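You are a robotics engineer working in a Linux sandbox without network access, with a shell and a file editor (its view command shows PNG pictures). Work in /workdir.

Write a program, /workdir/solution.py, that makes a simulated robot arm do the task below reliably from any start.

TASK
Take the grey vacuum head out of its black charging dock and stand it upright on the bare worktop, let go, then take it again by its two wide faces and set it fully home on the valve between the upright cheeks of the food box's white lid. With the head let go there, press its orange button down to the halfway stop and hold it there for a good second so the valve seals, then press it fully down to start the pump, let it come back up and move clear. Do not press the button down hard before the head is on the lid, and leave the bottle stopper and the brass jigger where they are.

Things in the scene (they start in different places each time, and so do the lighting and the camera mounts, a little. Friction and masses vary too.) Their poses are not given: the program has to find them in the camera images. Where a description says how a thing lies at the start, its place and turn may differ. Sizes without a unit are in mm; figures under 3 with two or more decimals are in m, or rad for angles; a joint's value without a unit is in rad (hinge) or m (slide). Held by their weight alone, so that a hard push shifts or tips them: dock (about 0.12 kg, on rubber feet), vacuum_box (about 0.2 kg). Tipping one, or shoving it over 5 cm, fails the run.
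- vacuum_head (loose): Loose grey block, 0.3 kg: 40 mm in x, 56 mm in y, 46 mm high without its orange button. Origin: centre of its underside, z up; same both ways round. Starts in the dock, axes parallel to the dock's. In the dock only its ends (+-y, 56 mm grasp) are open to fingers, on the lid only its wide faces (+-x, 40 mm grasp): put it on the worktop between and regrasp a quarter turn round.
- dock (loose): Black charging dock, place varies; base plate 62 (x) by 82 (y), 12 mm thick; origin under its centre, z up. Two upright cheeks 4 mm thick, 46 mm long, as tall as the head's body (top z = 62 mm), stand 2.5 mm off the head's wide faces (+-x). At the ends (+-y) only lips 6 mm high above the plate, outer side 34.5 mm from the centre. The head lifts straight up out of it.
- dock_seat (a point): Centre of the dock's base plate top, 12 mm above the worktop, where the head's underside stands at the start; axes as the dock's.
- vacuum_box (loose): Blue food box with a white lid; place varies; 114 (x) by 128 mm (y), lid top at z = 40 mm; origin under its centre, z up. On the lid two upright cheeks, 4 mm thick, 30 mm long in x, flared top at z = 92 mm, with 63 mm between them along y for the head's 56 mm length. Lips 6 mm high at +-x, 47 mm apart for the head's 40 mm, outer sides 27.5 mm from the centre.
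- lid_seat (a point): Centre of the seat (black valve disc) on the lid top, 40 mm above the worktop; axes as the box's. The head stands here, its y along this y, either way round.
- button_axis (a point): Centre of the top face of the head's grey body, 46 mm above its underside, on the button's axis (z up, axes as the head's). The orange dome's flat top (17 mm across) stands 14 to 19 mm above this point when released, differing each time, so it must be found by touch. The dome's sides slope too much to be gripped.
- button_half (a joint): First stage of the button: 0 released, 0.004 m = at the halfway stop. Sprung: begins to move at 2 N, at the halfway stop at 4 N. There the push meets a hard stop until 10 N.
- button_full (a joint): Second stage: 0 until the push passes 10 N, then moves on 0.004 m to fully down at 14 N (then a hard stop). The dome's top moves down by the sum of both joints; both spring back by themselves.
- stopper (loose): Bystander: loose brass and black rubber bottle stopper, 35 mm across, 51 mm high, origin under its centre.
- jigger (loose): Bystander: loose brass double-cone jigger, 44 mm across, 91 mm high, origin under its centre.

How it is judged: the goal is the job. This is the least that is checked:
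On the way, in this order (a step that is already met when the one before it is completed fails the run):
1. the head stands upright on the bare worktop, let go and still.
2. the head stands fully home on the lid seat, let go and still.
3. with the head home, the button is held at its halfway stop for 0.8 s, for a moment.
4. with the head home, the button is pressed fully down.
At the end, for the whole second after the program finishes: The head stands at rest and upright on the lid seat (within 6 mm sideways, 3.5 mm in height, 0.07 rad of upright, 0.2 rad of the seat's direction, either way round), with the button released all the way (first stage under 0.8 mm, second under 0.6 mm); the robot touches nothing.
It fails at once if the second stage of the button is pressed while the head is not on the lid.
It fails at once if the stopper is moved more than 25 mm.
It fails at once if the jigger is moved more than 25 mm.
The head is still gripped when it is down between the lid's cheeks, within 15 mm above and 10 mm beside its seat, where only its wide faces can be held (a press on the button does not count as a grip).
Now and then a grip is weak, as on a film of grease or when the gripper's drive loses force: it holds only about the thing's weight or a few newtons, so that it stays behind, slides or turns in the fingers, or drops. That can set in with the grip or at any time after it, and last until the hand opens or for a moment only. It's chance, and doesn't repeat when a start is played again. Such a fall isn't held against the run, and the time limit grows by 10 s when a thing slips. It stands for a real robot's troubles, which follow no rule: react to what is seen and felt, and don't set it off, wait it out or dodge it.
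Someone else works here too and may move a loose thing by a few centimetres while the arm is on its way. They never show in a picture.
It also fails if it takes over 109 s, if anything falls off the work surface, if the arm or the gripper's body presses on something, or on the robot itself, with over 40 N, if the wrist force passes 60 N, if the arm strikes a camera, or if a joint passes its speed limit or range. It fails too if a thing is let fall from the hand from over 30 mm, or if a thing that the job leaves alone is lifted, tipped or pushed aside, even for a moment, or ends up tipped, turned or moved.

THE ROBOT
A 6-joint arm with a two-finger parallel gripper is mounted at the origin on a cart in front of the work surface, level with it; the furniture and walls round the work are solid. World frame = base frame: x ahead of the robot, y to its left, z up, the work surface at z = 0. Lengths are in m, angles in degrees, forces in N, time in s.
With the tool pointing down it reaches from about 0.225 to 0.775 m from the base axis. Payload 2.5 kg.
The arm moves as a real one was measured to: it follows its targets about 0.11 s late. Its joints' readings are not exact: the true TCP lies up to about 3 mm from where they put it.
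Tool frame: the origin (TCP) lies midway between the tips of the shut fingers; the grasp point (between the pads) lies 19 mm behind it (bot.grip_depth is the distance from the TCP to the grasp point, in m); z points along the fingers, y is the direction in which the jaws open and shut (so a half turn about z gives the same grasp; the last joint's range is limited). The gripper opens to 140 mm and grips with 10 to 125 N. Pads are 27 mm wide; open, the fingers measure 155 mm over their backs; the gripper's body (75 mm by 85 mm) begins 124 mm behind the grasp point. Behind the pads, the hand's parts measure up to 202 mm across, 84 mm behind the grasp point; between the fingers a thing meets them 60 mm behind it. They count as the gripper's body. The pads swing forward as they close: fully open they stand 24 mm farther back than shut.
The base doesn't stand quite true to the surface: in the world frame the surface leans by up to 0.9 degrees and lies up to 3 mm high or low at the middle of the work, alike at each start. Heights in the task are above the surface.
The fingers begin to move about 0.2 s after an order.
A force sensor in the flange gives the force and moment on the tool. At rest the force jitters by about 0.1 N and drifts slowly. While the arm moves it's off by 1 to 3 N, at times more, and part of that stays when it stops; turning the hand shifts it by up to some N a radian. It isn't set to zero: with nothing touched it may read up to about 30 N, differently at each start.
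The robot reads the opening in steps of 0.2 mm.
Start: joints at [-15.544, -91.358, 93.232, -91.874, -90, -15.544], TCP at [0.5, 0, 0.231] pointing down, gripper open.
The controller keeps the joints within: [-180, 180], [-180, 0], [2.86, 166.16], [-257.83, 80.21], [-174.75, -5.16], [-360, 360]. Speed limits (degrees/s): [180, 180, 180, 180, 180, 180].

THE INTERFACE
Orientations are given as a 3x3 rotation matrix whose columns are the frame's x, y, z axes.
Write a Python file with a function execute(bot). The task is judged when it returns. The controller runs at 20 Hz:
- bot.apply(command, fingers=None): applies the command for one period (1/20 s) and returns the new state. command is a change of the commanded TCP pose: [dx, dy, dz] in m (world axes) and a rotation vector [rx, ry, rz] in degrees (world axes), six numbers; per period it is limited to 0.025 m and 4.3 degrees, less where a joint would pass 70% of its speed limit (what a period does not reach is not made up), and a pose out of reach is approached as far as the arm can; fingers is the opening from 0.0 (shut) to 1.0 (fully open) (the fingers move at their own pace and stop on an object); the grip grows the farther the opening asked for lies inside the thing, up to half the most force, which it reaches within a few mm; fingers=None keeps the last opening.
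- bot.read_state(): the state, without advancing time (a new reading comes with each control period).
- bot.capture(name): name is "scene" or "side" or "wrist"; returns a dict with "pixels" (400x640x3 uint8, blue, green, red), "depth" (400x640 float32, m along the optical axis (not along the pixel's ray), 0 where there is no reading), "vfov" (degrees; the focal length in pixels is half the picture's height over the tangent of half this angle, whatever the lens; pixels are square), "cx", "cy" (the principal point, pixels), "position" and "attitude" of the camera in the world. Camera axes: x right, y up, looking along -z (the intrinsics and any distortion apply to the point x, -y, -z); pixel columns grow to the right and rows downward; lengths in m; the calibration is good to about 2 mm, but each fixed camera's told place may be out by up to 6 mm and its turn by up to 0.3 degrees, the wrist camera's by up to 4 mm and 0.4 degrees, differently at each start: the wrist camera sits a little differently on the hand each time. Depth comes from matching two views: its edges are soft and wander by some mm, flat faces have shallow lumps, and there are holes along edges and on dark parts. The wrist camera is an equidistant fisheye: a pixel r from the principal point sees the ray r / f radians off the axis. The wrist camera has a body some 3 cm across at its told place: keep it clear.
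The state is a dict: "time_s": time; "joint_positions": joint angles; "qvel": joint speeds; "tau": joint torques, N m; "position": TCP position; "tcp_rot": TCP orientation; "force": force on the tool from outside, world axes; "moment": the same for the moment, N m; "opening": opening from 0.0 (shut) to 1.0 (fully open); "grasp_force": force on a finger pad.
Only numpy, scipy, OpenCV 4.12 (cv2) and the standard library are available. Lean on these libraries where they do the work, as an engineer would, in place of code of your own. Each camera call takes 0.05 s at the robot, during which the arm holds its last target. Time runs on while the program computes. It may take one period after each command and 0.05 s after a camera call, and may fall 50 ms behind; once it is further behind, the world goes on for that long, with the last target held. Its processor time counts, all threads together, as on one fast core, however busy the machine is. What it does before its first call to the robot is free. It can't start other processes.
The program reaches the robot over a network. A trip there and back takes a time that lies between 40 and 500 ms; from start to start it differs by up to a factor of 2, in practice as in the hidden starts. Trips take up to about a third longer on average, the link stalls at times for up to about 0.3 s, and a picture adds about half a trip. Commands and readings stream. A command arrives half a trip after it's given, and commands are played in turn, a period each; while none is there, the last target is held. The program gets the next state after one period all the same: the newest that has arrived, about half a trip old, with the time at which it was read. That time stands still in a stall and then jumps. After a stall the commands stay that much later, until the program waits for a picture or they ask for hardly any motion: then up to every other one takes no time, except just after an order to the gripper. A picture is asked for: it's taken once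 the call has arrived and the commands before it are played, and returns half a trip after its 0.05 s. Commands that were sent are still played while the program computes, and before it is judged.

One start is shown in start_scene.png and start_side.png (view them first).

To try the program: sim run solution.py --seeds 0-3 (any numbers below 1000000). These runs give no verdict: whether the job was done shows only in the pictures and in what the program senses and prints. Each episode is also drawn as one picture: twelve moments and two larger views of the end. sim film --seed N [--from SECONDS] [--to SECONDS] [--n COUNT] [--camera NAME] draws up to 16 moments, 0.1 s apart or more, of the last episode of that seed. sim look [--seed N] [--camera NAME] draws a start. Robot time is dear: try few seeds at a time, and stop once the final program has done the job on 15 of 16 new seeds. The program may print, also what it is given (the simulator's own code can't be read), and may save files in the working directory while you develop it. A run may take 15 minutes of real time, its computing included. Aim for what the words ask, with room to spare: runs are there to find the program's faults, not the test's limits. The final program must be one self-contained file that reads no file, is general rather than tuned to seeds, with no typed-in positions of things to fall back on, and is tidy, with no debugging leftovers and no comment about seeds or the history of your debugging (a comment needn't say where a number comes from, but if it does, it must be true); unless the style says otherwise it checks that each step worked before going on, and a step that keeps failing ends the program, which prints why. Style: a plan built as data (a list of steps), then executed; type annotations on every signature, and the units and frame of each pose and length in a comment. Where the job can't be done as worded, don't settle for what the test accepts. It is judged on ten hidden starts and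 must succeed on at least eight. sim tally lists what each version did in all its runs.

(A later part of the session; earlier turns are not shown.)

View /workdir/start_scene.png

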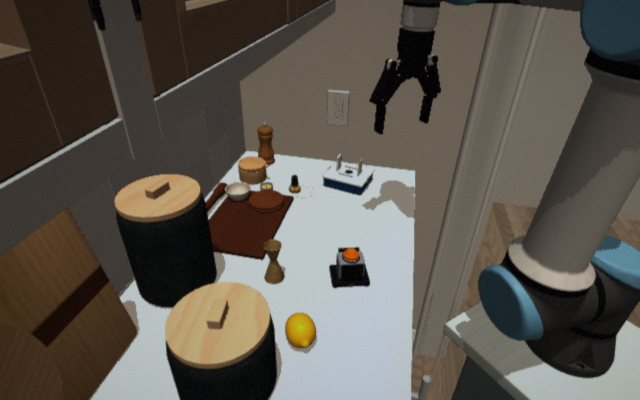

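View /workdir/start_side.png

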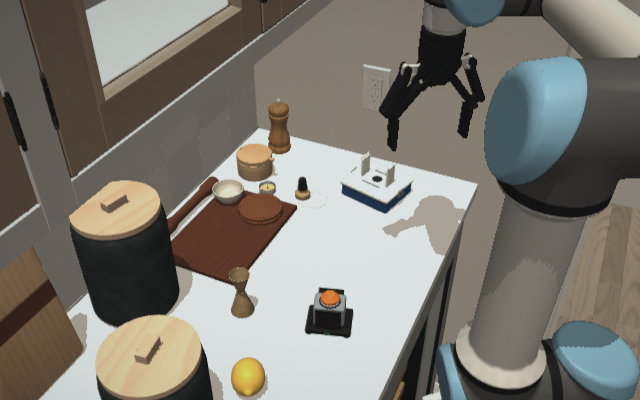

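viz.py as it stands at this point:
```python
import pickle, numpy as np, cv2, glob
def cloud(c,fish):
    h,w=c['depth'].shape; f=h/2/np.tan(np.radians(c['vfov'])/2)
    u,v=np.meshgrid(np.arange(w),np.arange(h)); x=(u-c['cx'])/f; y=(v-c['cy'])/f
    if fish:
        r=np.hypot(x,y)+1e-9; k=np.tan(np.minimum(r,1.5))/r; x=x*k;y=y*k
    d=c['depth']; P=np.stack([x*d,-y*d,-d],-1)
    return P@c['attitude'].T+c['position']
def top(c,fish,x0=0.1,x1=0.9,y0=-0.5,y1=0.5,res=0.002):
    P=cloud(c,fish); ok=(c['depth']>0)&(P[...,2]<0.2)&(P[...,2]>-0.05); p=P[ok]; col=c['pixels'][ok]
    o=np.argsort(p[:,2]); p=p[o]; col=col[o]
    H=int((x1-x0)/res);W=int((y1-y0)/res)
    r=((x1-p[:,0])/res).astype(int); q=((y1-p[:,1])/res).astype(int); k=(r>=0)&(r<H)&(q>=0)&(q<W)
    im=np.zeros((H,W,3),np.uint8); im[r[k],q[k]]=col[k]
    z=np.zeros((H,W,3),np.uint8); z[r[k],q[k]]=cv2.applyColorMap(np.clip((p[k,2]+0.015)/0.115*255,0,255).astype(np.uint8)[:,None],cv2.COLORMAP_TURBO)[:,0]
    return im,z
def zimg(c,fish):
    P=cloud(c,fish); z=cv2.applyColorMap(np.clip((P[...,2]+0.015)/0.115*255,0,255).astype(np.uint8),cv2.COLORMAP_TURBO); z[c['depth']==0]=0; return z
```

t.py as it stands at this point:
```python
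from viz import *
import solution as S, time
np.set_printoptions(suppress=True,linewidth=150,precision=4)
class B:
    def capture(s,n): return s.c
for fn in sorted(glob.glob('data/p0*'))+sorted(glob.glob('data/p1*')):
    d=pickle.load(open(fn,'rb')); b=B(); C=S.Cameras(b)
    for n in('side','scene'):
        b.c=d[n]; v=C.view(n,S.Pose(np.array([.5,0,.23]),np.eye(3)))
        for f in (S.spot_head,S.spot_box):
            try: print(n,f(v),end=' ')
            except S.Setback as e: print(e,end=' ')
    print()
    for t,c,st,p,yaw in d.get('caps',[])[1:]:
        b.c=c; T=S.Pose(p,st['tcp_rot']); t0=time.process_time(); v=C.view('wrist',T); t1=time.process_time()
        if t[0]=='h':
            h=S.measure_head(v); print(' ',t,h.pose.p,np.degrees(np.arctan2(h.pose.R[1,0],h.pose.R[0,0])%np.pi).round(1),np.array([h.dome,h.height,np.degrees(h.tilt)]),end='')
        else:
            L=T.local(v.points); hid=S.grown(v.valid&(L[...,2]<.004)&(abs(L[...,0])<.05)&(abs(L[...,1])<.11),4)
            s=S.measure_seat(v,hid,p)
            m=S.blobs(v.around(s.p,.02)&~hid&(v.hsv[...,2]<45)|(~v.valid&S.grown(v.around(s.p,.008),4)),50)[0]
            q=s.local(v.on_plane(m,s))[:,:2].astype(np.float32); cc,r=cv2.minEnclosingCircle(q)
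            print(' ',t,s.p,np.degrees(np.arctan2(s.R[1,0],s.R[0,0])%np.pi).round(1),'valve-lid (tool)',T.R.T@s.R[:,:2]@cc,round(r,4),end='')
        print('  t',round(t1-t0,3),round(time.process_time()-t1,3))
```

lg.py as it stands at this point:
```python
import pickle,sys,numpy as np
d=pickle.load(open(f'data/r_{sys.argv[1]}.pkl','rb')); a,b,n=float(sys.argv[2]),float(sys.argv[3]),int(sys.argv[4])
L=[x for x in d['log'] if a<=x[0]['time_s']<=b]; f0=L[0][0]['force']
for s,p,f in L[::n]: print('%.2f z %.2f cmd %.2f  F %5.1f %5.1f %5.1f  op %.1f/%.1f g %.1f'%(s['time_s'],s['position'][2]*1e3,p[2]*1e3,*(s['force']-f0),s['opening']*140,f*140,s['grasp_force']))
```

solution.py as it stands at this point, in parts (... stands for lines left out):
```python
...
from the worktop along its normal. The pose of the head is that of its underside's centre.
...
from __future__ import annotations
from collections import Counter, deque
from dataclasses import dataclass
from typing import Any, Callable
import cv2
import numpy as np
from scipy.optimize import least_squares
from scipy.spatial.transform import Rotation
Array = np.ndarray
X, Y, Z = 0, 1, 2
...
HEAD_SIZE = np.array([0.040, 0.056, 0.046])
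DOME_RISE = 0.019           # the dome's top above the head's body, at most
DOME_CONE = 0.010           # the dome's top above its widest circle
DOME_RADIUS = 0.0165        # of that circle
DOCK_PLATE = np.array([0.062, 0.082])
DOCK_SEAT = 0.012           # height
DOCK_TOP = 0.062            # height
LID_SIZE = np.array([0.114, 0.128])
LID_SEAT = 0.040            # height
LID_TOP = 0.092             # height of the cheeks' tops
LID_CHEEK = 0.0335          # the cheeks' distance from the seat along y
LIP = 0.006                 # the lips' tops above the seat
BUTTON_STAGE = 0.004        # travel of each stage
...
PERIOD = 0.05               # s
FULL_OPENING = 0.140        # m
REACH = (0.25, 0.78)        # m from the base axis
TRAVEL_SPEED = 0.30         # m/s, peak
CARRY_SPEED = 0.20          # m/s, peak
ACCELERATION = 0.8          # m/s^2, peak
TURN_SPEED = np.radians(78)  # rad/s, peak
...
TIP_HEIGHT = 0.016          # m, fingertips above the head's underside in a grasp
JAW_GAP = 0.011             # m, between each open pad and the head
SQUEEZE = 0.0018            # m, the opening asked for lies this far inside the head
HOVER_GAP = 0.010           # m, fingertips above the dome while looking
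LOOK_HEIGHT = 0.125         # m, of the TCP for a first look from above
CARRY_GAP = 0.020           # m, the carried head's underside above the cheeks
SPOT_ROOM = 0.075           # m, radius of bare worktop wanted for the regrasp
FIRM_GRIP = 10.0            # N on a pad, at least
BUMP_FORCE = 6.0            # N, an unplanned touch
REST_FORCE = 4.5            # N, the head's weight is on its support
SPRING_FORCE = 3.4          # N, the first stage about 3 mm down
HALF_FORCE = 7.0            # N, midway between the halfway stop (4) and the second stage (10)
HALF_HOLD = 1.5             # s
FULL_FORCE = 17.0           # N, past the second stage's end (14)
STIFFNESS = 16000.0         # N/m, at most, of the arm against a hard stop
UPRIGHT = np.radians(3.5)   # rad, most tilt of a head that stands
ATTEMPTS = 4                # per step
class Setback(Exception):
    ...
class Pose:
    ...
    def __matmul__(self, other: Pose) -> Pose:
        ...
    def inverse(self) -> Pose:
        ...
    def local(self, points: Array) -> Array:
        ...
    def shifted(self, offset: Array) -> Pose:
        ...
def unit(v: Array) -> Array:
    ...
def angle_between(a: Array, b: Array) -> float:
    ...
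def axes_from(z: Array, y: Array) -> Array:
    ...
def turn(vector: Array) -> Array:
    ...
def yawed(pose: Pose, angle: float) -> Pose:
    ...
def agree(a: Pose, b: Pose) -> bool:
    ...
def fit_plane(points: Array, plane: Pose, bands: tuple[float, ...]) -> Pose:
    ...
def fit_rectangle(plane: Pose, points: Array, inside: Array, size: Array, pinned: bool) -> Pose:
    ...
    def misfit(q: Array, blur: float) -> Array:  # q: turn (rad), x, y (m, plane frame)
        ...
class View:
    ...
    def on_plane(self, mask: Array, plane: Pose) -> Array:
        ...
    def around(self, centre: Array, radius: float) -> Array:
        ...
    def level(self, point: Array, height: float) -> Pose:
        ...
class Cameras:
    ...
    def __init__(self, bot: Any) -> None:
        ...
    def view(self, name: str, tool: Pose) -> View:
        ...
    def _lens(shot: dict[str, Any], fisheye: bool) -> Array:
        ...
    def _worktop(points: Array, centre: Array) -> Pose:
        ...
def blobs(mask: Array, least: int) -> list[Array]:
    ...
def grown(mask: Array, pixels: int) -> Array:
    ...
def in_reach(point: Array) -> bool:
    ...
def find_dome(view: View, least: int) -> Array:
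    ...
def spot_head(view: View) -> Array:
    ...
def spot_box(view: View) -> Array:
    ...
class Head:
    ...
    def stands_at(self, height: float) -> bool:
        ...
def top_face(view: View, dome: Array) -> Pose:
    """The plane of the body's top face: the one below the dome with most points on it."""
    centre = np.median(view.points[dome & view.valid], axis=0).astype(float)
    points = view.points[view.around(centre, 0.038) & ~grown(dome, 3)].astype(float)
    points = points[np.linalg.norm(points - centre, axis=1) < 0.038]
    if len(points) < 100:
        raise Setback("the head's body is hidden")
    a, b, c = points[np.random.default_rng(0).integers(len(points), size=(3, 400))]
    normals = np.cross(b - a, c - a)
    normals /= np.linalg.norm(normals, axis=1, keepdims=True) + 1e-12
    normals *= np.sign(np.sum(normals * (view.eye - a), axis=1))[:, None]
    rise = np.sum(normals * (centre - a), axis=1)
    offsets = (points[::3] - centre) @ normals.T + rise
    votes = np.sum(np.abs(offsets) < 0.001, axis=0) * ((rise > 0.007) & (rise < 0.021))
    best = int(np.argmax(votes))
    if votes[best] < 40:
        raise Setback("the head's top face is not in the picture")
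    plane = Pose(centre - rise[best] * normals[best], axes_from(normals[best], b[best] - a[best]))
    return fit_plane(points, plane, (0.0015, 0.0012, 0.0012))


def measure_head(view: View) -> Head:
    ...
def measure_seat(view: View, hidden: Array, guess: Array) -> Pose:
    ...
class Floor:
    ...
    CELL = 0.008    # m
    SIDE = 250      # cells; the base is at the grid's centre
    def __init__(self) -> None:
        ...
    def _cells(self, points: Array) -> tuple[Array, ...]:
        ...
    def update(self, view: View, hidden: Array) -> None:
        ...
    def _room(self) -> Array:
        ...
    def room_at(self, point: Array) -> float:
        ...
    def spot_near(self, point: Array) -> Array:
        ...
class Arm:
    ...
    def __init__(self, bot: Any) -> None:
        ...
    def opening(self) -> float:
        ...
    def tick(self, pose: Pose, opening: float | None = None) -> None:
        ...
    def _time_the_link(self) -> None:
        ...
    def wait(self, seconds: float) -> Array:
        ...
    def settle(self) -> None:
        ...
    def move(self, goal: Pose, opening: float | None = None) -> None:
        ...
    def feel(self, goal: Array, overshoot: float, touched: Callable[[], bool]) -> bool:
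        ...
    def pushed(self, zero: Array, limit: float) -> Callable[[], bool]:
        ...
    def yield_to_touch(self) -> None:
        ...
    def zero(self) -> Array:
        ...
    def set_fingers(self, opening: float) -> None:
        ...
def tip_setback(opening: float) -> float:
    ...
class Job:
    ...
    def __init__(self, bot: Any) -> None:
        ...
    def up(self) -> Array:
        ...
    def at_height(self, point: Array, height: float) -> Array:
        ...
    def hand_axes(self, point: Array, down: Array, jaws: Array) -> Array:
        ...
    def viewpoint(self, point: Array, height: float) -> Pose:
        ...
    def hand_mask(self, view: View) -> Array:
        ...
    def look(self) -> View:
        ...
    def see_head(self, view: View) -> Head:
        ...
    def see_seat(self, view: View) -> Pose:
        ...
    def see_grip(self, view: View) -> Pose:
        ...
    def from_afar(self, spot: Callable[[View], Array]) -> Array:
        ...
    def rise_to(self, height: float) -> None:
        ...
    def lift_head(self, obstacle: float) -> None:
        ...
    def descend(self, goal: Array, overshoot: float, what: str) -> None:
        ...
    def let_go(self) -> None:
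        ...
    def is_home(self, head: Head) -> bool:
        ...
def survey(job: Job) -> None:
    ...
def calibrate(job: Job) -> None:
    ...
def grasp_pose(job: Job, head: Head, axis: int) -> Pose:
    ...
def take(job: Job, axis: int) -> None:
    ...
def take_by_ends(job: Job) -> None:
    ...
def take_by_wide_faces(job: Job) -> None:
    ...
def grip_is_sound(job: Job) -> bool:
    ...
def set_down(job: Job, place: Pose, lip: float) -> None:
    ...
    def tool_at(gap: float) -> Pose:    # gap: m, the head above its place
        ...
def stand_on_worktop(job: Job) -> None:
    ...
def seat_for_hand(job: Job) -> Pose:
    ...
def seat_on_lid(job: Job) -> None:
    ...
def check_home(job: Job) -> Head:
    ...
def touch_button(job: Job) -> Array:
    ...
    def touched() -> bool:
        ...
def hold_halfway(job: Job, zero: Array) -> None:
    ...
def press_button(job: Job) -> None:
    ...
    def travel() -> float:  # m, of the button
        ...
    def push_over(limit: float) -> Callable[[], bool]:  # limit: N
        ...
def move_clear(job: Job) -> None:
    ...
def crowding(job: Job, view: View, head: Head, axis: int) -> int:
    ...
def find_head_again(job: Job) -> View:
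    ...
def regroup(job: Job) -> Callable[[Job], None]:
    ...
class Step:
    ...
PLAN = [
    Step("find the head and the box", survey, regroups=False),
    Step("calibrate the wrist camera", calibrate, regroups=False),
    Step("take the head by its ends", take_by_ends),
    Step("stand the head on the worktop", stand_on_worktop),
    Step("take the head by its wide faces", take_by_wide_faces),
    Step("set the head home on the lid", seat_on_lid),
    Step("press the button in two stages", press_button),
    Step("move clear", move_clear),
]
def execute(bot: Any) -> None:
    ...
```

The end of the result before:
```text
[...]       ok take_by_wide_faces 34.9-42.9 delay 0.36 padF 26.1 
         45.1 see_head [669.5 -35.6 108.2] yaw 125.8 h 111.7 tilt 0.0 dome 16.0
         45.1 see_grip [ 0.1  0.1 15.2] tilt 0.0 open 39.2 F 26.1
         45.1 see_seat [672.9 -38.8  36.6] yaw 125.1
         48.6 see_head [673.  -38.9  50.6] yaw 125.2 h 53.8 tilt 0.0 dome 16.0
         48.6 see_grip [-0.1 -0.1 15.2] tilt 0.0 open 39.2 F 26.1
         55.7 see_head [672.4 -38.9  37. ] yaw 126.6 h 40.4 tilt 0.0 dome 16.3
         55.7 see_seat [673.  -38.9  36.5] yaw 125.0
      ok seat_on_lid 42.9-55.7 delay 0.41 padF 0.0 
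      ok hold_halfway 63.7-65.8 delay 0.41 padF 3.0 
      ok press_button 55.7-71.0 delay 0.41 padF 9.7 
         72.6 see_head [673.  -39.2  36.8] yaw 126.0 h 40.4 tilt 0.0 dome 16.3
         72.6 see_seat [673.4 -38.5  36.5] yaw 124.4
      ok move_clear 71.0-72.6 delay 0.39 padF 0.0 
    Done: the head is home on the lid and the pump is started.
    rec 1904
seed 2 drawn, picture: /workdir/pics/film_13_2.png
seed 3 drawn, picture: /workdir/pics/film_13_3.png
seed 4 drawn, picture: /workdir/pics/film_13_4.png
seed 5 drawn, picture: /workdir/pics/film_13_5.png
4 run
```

```bash
cd /workdir; cat > t.py <<'E'
from viz import *
import solution as S
class B:
    def capture(s,n): return s.c
d=pickle.load(open('data/r_386.pkl','rb')); b=B(); C=S.Cameras(b); ims=[[],[]]
for n,c,st in d['caps']:
    if n!='wrist' or not(17<st['time_s']<18 or 37<st['time_s']<52): continue
    b.c=c; v=C.view(n,S.Pose(st['position'],st['tcp_rot'])); h=S.measure_head(v); print(st['time_s'],h.tilt,h.dome)
    dome=S.find_dome(v,150); top=np.percentile(v.height[dome&v.valid],85)
    z=cv2.applyColorMap(np.clip((v.height-top+0.0187+.006)/.012*255,0,255).astype(np.uint8),cv2.COLORMAP_TURBO); z[~v.valid]=0
    for k,i in enumerate((cv2.convertScaleAbs(c['pixels'],alpha=1.6),z)): ims[k].append(cv2.resize(i[165:315,210:350],None,fx=2.5,fy=2.5,interpolation=0))
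cv2.imwrite('m.png',np.vstack([np.hstack(i) for i in ims]))
E
python3 t.py; python3 lg.py 386 52.5 66 4;  python3 lg.py 1904 15.2 16.8 1
```

View /workdir/m.png

View /workdir/pics/film_13_5.png

```text
38.1 0.0 0.0186437245959336
40.575 0.07168649762464833 0.01871473229896316
44.075 0.0 0.018792226302970057
51.8333 0.0 0.018787104579149592
52.53 z 113.77 cmd 113.75  F   0.0   0.0   0.0  op 8.5/0.0 g 0.0
52.73 z 113.76 cmd 111.52  F   0.0  -0.3   0.1  op 0.0/0.0 g 0.0
52.93 z 113.22 cmd 111.52  F  -0.6  -0.6   0.4  op 0.0/0.0 g 0.0
53.13 z 111.56 cmd 111.52  F  -0.2   0.3   0.6  op 0.0/0.0 g 0.0
53.35 z 111.52 cmd 111.29  F  -0.2   0.2  -0.0  op 0.0/0.0 g 0.0
53.55 z 111.52 cmd 110.39  F  -0.2   0.1  -0.1  op 0.0/0.0 g 0.0
53.72 z 111.01 cmd 109.49  F  -0.5   0.3   0.3  op 0.0/0.0 g 0.0
53.93 z 110.04 cmd 108.58  F  -0.4   0.0   0.4  op 0.0/0.0 g 0.0
54.14 z 109.09 cmd 107.68  F  -0.8   0.1   0.8  op 0.0/0.0 g 0.0
54.33 z 108.23 cmd 106.78  F  -0.7  -0.3   0.6  op 0.0/0.0 g 0.0
54.54 z 107.30 cmd 105.87  F  -0.3  -0.2   0.6  op 0.0/0.0 g 0.0
54.73 z 106.47 cmd 104.97  F  -0.4  -0.1   0.6  op 0.0/0.0 g 0.0
54.94 z 105.53 cmd 104.07  F  -0.5  -0.3   0.5  op 0.0/0.0 g 0.0
55.14 z 104.63 cmd 103.17  F  -1.0  -0.5   1.1  op 0.0/0.0 g 0.0
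55.30 z 103.91 cmd 102.26  F  -1.3   0.5   0.8  op 0.0/0.0 g 0.0
55.54 z 103.01 cmd 100.81  F  -1.7  -0.0   2.9  op 0.0/0.0 g 1.1
55.71 z 102.15 cmd 100.81  F  -2.0   0.4   3.2  op 0.0/0.0 g 1.3
55.86 z 101.18 cmd 100.81  F  -1.3   0.1   4.7  op 0.0/0.0 g 1.6
56.13 z 101.10 cmd 100.81  F  -1.3   0.3   4.3  op 0.0/0.0 g 1.6
56.34 z 101.10 cmd 100.69  F  -1.5   0.0   4.3  op 0.0/0.0 g 1.6
56.54 z 101.05 cmd 100.58  F  -1.6  -0.0   4.1  op 0.0/0.0 g 1.6
56.74 z 100.94 cmd 100.47  F  -1.8   0.4   4.1  op 0.0/0.0 g 1.6
56.94 z 100.83 cmd 100.36  F  -1.3   0.3   4.1  op 0.0/0.0 g 1.7
57.13 z 100.75 cmd 100.24  F  -1.6  -0.0   4.2  op 0.0/0.0 g 1.7
57.33 z 100.62 cmd 100.13  F  -1.3   0.1   4.2  op 0.0/0.0 g 1.7
57.54 z 100.49 cmd 100.02  F  -1.8   0.1   4.1  op 0.0/0.0 g 1.7
57.73 z 100.40 cmd 99.90  F  -1.8  -0.1   4.0  op 0.0/0.0 g 1.8
57.93 z 100.29 cmd 99.79  F  -1.7   0.2   4.4  op 0.0/0.0 g 1.8
58.14 z 100.19 cmd 99.71  F  -1.9   0.7   4.5  op 0.0/0.0 g 1.8
58.34 z 100.07 cmd 99.59  F  -1.9  -0.1   4.4  op 0.0/0.0 g 1.8
58.52 z 100.01 cmd 99.48  F  -2.0   0.4   4.3  op 0.0/0.0 g 1.9
58.73 z 99.90 cmd 99.37  F  -2.2   0.3   4.4  op 0.0/0.0 g 1.9
58.91 z 99.80 cmd 99.26  F  -2.2   0.6   4.7  op 0.0/0.0 g 1.9
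59.12 z 99.73 cmd 99.14  F  -2.1   0.6   5.1  op 0.0/0.0 g 2.3
59.31 z 99.71 cmd 99.03  F  -2.4   0.9   6.4  op 0.0/0.0 g 2.7
59.54 z 99.67 cmd 99.03  F  -2.9   0.4   7.4  op 0.0/0.0 g 3.3
59.72 z 99.66 cmd 99.03  F  -3.3   0.6   7.7  op 0.0/0.0 g 3.5
59.92 z 99.66 cmd 99.03  F  -3.1   0.2   7.4  op 0.0/0.0 g 3.5
60.14 z 99.67 cmd 99.03  F  -2.8   0.4   7.3  op 0.0/0.0 g 3.5
60.34 z 99.66 cmd 99.03  F  -3.0   0.6   7.5  op 0.0/0.0 g 3.5
60.54 z 99.67 cmd 99.03  F  -3.3   0.1   7.6  op 0.0/0.0 g 3.5
60.71 z 99.67 cmd 99.03  F  -3.2   0.5   7.7  op 0.0/0.0 g 3.5
60.95 z 99.67 cmd 99.03  F  -2.8   0.7   7.6  op 0.0/0.0 g 3.5
61.14 z 99.66 cmd 99.03  F  -2.9   0.6   7.6  op 0.0/0.0 g 3.5
61.34 z 99.67 cmd 99.03  F  -2.9   0.8   7.6  op 0.0/0.0 g 3.5
61.52 z 99.67 cmd 98.82  F  -3.1   0.4   7.6  op 0.0/0.0 g 3.5
61.73 z 99.65 cmd 98.54  F  -3.3   0.3   8.0  op 0.0/0.0 g 3.9
61.94 z 99.56 cmd 98.25  F  -4.4   0.4  10.5  op 0.0/0.0 g 4.8
62.15 z 99.29 cmd 97.97  F  -3.9   0.8  10.6  op 0.0/0.0 g 4.9
62.35 z 99.04 cmd 97.69  F  -4.0   0.8  10.6  op 0.0/0.0 g 5.1
62.54 z 98.79 cmd 97.41  F  -4.0   0.8  10.9  op 0.0/0.0 g 5.2
62.75 z 98.51 cmd 97.12  F  -4.5   0.4  11.3  op 0.0/0.0 g 5.3
62.94 z 98.28 cmd 96.84  F  -4.1   0.7  11.4  op 0.0/0.0 g 5.4
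63.08 z 98.11 cmd 96.56  F  -4.4   0.8  11.5  op 0.0/0.0 g 5.5
63.34 z 97.76 cmd 96.35  F  -4.6   1.0  11.9  op 0.0/0.0 g 5.7
63.55 z 97.55 cmd 96.07  F  -4.0   0.5  12.2  op 0.0/0.0 g 5.8
63.70 z 97.36 cmd 95.78  F  -3.9   0.5  12.7  op 0.0/0.0 g 5.9
63.94 z 97.00 cmd 95.50  F  -4.4   0.5  12.5  op 0.0/0.0 g 6.0
64.14 z 96.75 cmd 95.22  F  -3.6   0.3  12.8  op 0.0/0.0 g 6.2
64.34 z 96.54 cmd 94.94  F  -4.4   0.7  12.9  op 0.0/0.0 g 6.3
64.52 z 96.27 cmd 94.66  F  -4.1   0.5  12.9  op 0.0/0.0 g 6.4
64.74 z 96.03 cmd 94.37  F  -4.3   0.4  13.5  op 0.0/0.0 g 6.5
64.94 z 95.73 cmd 94.09  F  -4.5   0.6  13.9  op 0.0/0.0 g 6.7
65.13 z 95.50 cmd 93.81  F  -4.8   0.2  14.2  op 0.0/0.0 g 6.8
65.33 z 95.39 cmd 93.53  F  -5.5   0.9  16.4  op 0.0/0.0 g 8.0
65.55 z 95.32 cmd 93.24  F  -6.1   0.6  18.3  op 0.0/0.0 g 9.0
65.73 z 95.28 cmd 93.24  F  -6.8   0.5  20.6  op 0.0/0.0 g 10.1
65.94 z 95.24 cmd 94.09  F  -7.3   0.7  21.1  op 0.0/0.0 g 10.5
15.22 z 21.36 cmd 21.36  F   0.0   0.0   0.0  op 78.0/54.2 g 0.0
15.26 z 21.36 cmd 21.36  F  -0.3   0.1  -0.4  op 78.0/54.2 g 0.0
15.26 z 21.36 cmd 21.36  F  -0.3   0.1  -0.4  op 78.0/54.2 g 0.0
15.38 z 21.36 cmd 21.36  F  -0.1  -0.0  -0.5  op 78.0/54.2 g 0.0
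15.41 z 21.36 cmd 21.36  F  -0.3  -0.2  -0.3  op 78.0/54.2 g 0.0
15.49 z 21.36 cmd 21.36  F  -0.1   0.2  -0.2  op 78.0/54.2 g 0.0
15.53 z 21.36 cmd 21.36  F  -0.2   0.2  -0.5  op 75.7/54.2 g 0.0
15.58 z 21.36 cmd 21.36  F  -0.2   0.0  -0.4  op 63.9/54.2 g 0.0
15.62 z 21.37 cmd 21.36  F  -0.8   0.5  10.0  op 55.6/54.2 g 13.9
15.68 z 21.55 cmd 21.36  F  -1.3  -0.2   3.8  op 55.1/54.2 g 27.2
15.73 z 21.54 cmd 21.36  F  -1.0  -0.3   3.9  op 55.1/54.2 g 27.2
15.78 z 21.54 cmd 21.36  F  -1.2  -0.4   3.9  op 55.1/54.2 g 27.2
15.82 z 21.54 cmd 21.36  F  -0.6  -0.3   2.7  op 55.1/54.2 g 27.1
15.89 z 21.52 cmd 21.36  F  -0.9  -0.3   2.7  op 55.1/54.2 g 27.2
15.92 z 21.48 cmd 22.27  F   0.4   0.1  -0.7  op 55.6/54.2 g 13.5
15.97 z 21.44 cmd 24.94  F   0.4  -0.2   0.2  op 55.8/54.2 g 9.4
16.03 z 21.44 cmd 29.24  F   0.3   0.5   0.3  op 55.8/54.2 g 9.0
16.07 z 21.44 cmd 34.96  F   0.3   0.2   0.5  op 55.8/54.2 g 8.9
16.12 z 21.47 cmd 41.81  F   0.8   0.5  -1.0  op 55.8/54.2 g 8.8
16.18 z 22.08 cmd 49.44  F   1.5   0.4  -1.9  op 55.8/54.2 g 8.7
16.23 z 23.77 cmd 57.48  F   1.7   1.1  -2.7  op 55.8/54.2 g 8.3
16.27 z 26.27 cmd 65.52  F   2.2   0.7  -2.3  op 55.8/54.2 g 7.8
16.33 z 31.44 cmd 73.15  F   1.9  -0.2  -2.1  op 55.8/54.2 g 6.9
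16.39 z 38.33 cmd 80.00  F   1.3   0.2  -1.5  op 55.8/54.2 g 5.8
16.44 z 45.27 cmd 85.72  F   0.9   0.1  -1.6  op 55.6/54.2 g 7.5
16.49 z 52.82 cmd 90.02  F   0.2   0.2  -1.6  op 55.3/54.2 g 8.6
16.52 z 58.03 cmd 92.69  F   0.1   0.1  -0.3  op 54.3/54.2 g 0.0
16.57 z 64.54 cmd 93.54  F   0.7   1.3  -1.1  op 54.3/54.2 g 0.0
16.62 z 71.91 cmd 95.96  F  -0.0   0.3  -0.2  op 54.3/54.2 g 0.0
16.68 z 79.21 cmd 99.67  F   0.0   0.2  -0.5  op 54.3/54.2 g 0.0
16.74 z 86.09 cmd 104.22  F   0.4   0.1   0.7  op 54.3/54.2 g 0.0
16.77 z 88.71 cmd 109.07  F  -0.5  -0.7   0.7  op 54.3/54.2 g 0.0
```

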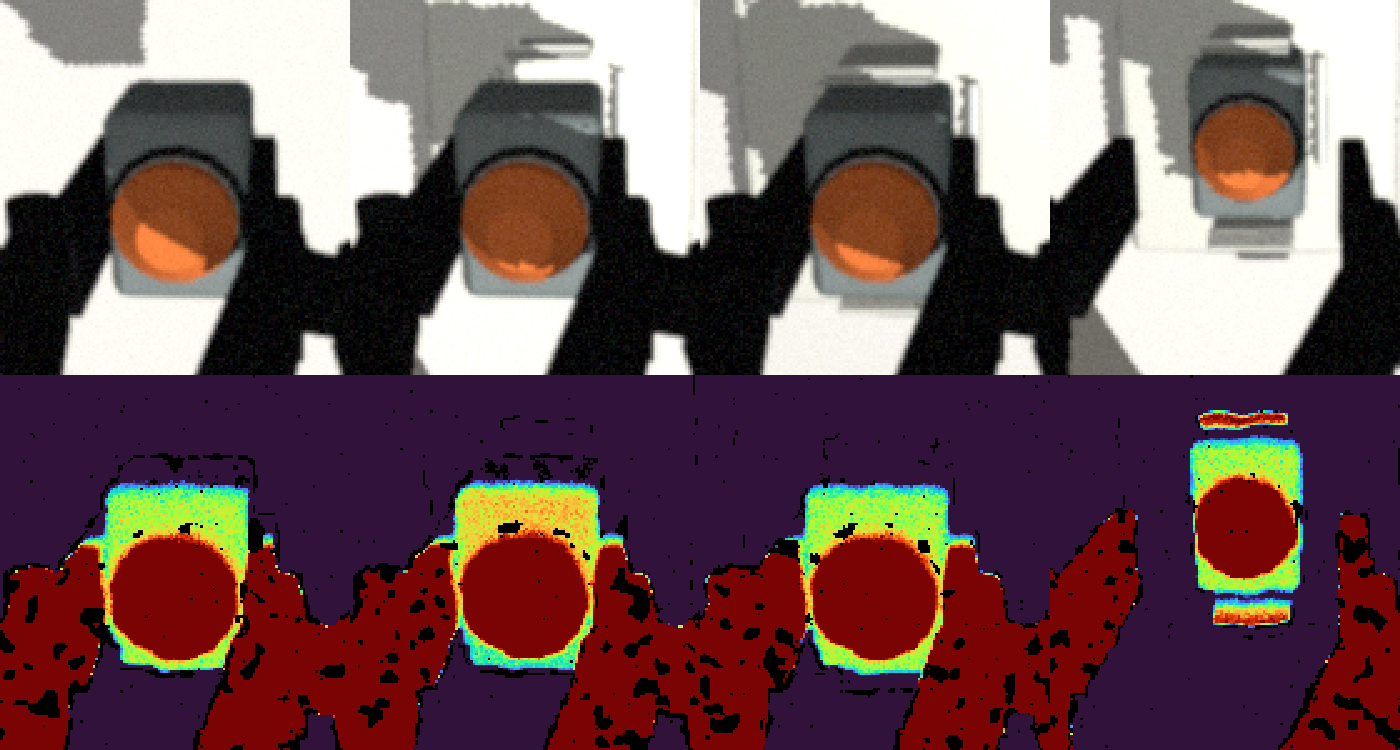

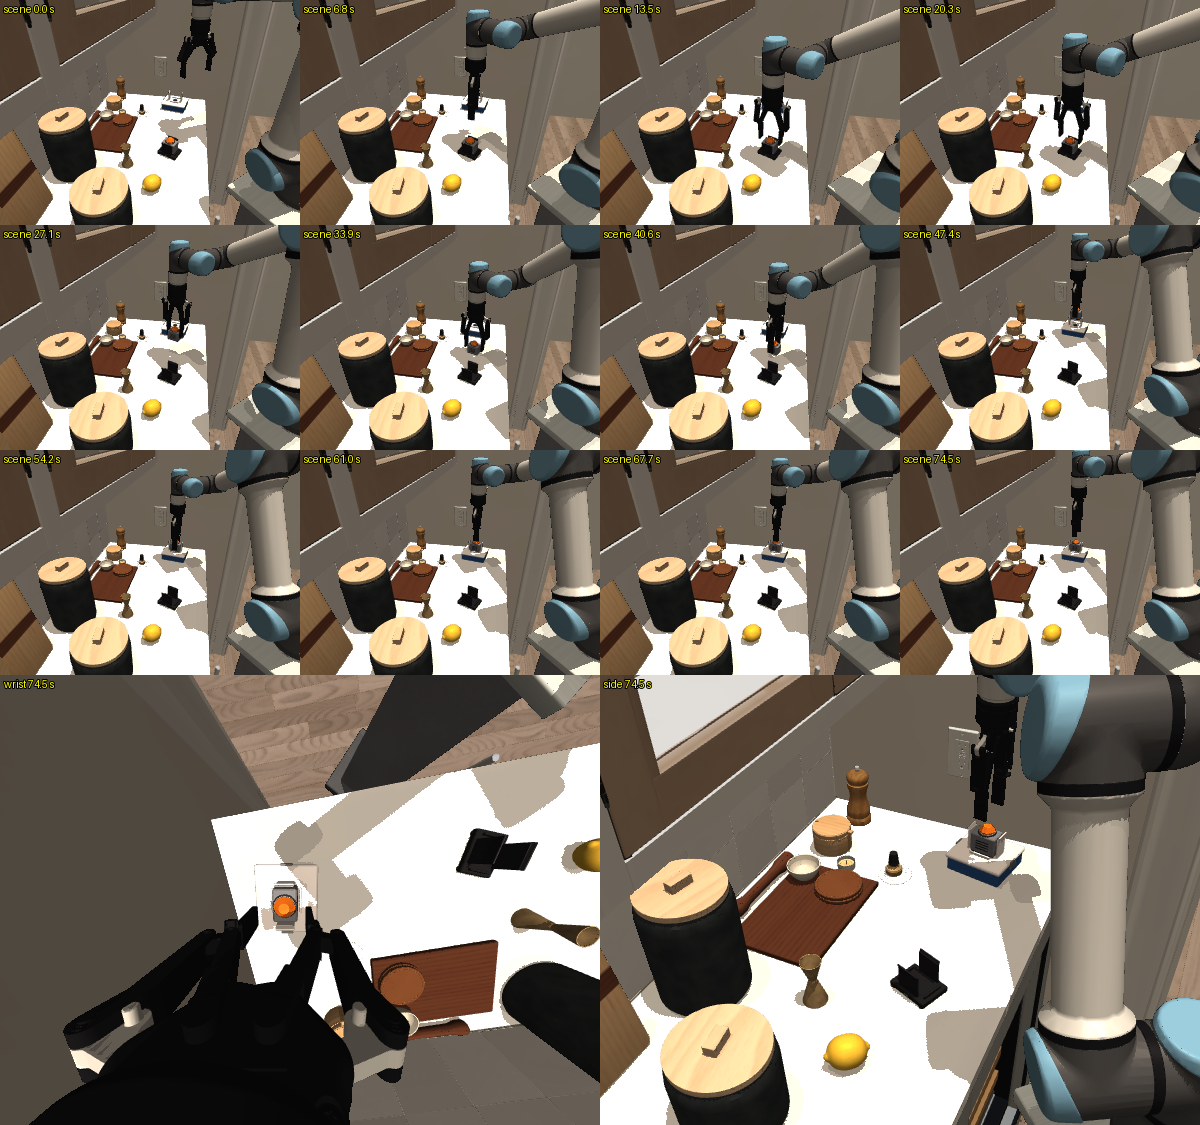

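```bash
cd /workdir; cat > t2.py <<'E'
from viz import *
import solution as S
class B:
    def capture(s,n): return s.c
rng0=np.random.default_rng
res=[]
for fn in ['data/r_386.pkl','data/r_4492.pkl','data/r_11473.pkl','data/r_1904.pkl','data/r_1236.pkl']:
    d=pickle.load(open(fn,'rb')); b=B(); C=S.Cameras(b); row=[]
    for n,c,st in d['caps'][3:]:
        if n!='wrist': continue
        b.c=c; v=C.view(n,S.Pose(st['position'],st['tcp_rot'])); dome=S.find_dome(v,150); t=[]
        for k in range(12):
            np.random.default_rng=lambda _:rng0(k)
            f=S.top_face(v,dome); t.append(np.degrees(S.angle_between(f.R[:,2],v.table.R[:,2])))
        row.append('%.1f/%.1f'%(np.median(t),max(t)))
    print(*row)
E
python3 t2.py; python3 - <<'E'
s=open('/workdir/solution.py').read()
a='''    points = view.points[view.around(centre, 0.038) & ~grown(dome, 3)].astype(float)
'''
b='''    solid = cv2.medianBlur(view.height, 3)
    smooth = cv2.morphologyEx(solid, cv2.MORPH_GRADIENT, np.ones((3, 3), np.uint8)) < 0.002
    points = view.points[view.around(centre, 0.038) & smooth & ~grown(dome, 3)].astype(float)
'''
assert a in s
s=s.replace(a,b).replace("size=(3, 400)","size=(3, 1200)")
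open('/workdir/solution.py','w').write(s)
E
echo; python3 t2.py
```

```text
Traceback (most recent call last):
  File "/workdir/t2.py", line 11, in <module>
    b.c=c; v=C.view(n,S.Pose(st['position'],st['tcp_rot'])); dome=S.find_dome(v,150); t=[]
                                                                  ~~~~~~~~~~~^^^^^^^
  File "/workdir/solution.py", line 267, in find_dome
    raise Setback("the head's button is not in the picture")
solution.Setback: the head's button is not in the picture
Traceback (most recent call last):
  File "/workdir/t2.py", line 11, in <module>
    b.c=c; v=C.view(n,S.Pose(st['position'],st['tcp_rot'])); dome=S.find_dome(v,150); t=[]
                                                                  ~~~~~~~~~~~^^^^^^^
  File "/workdir/solution.py", line 267, in find_dome
    raise Setback("the head's button is not in the picture")
solution.Setback: the head's button is not in the picture
```

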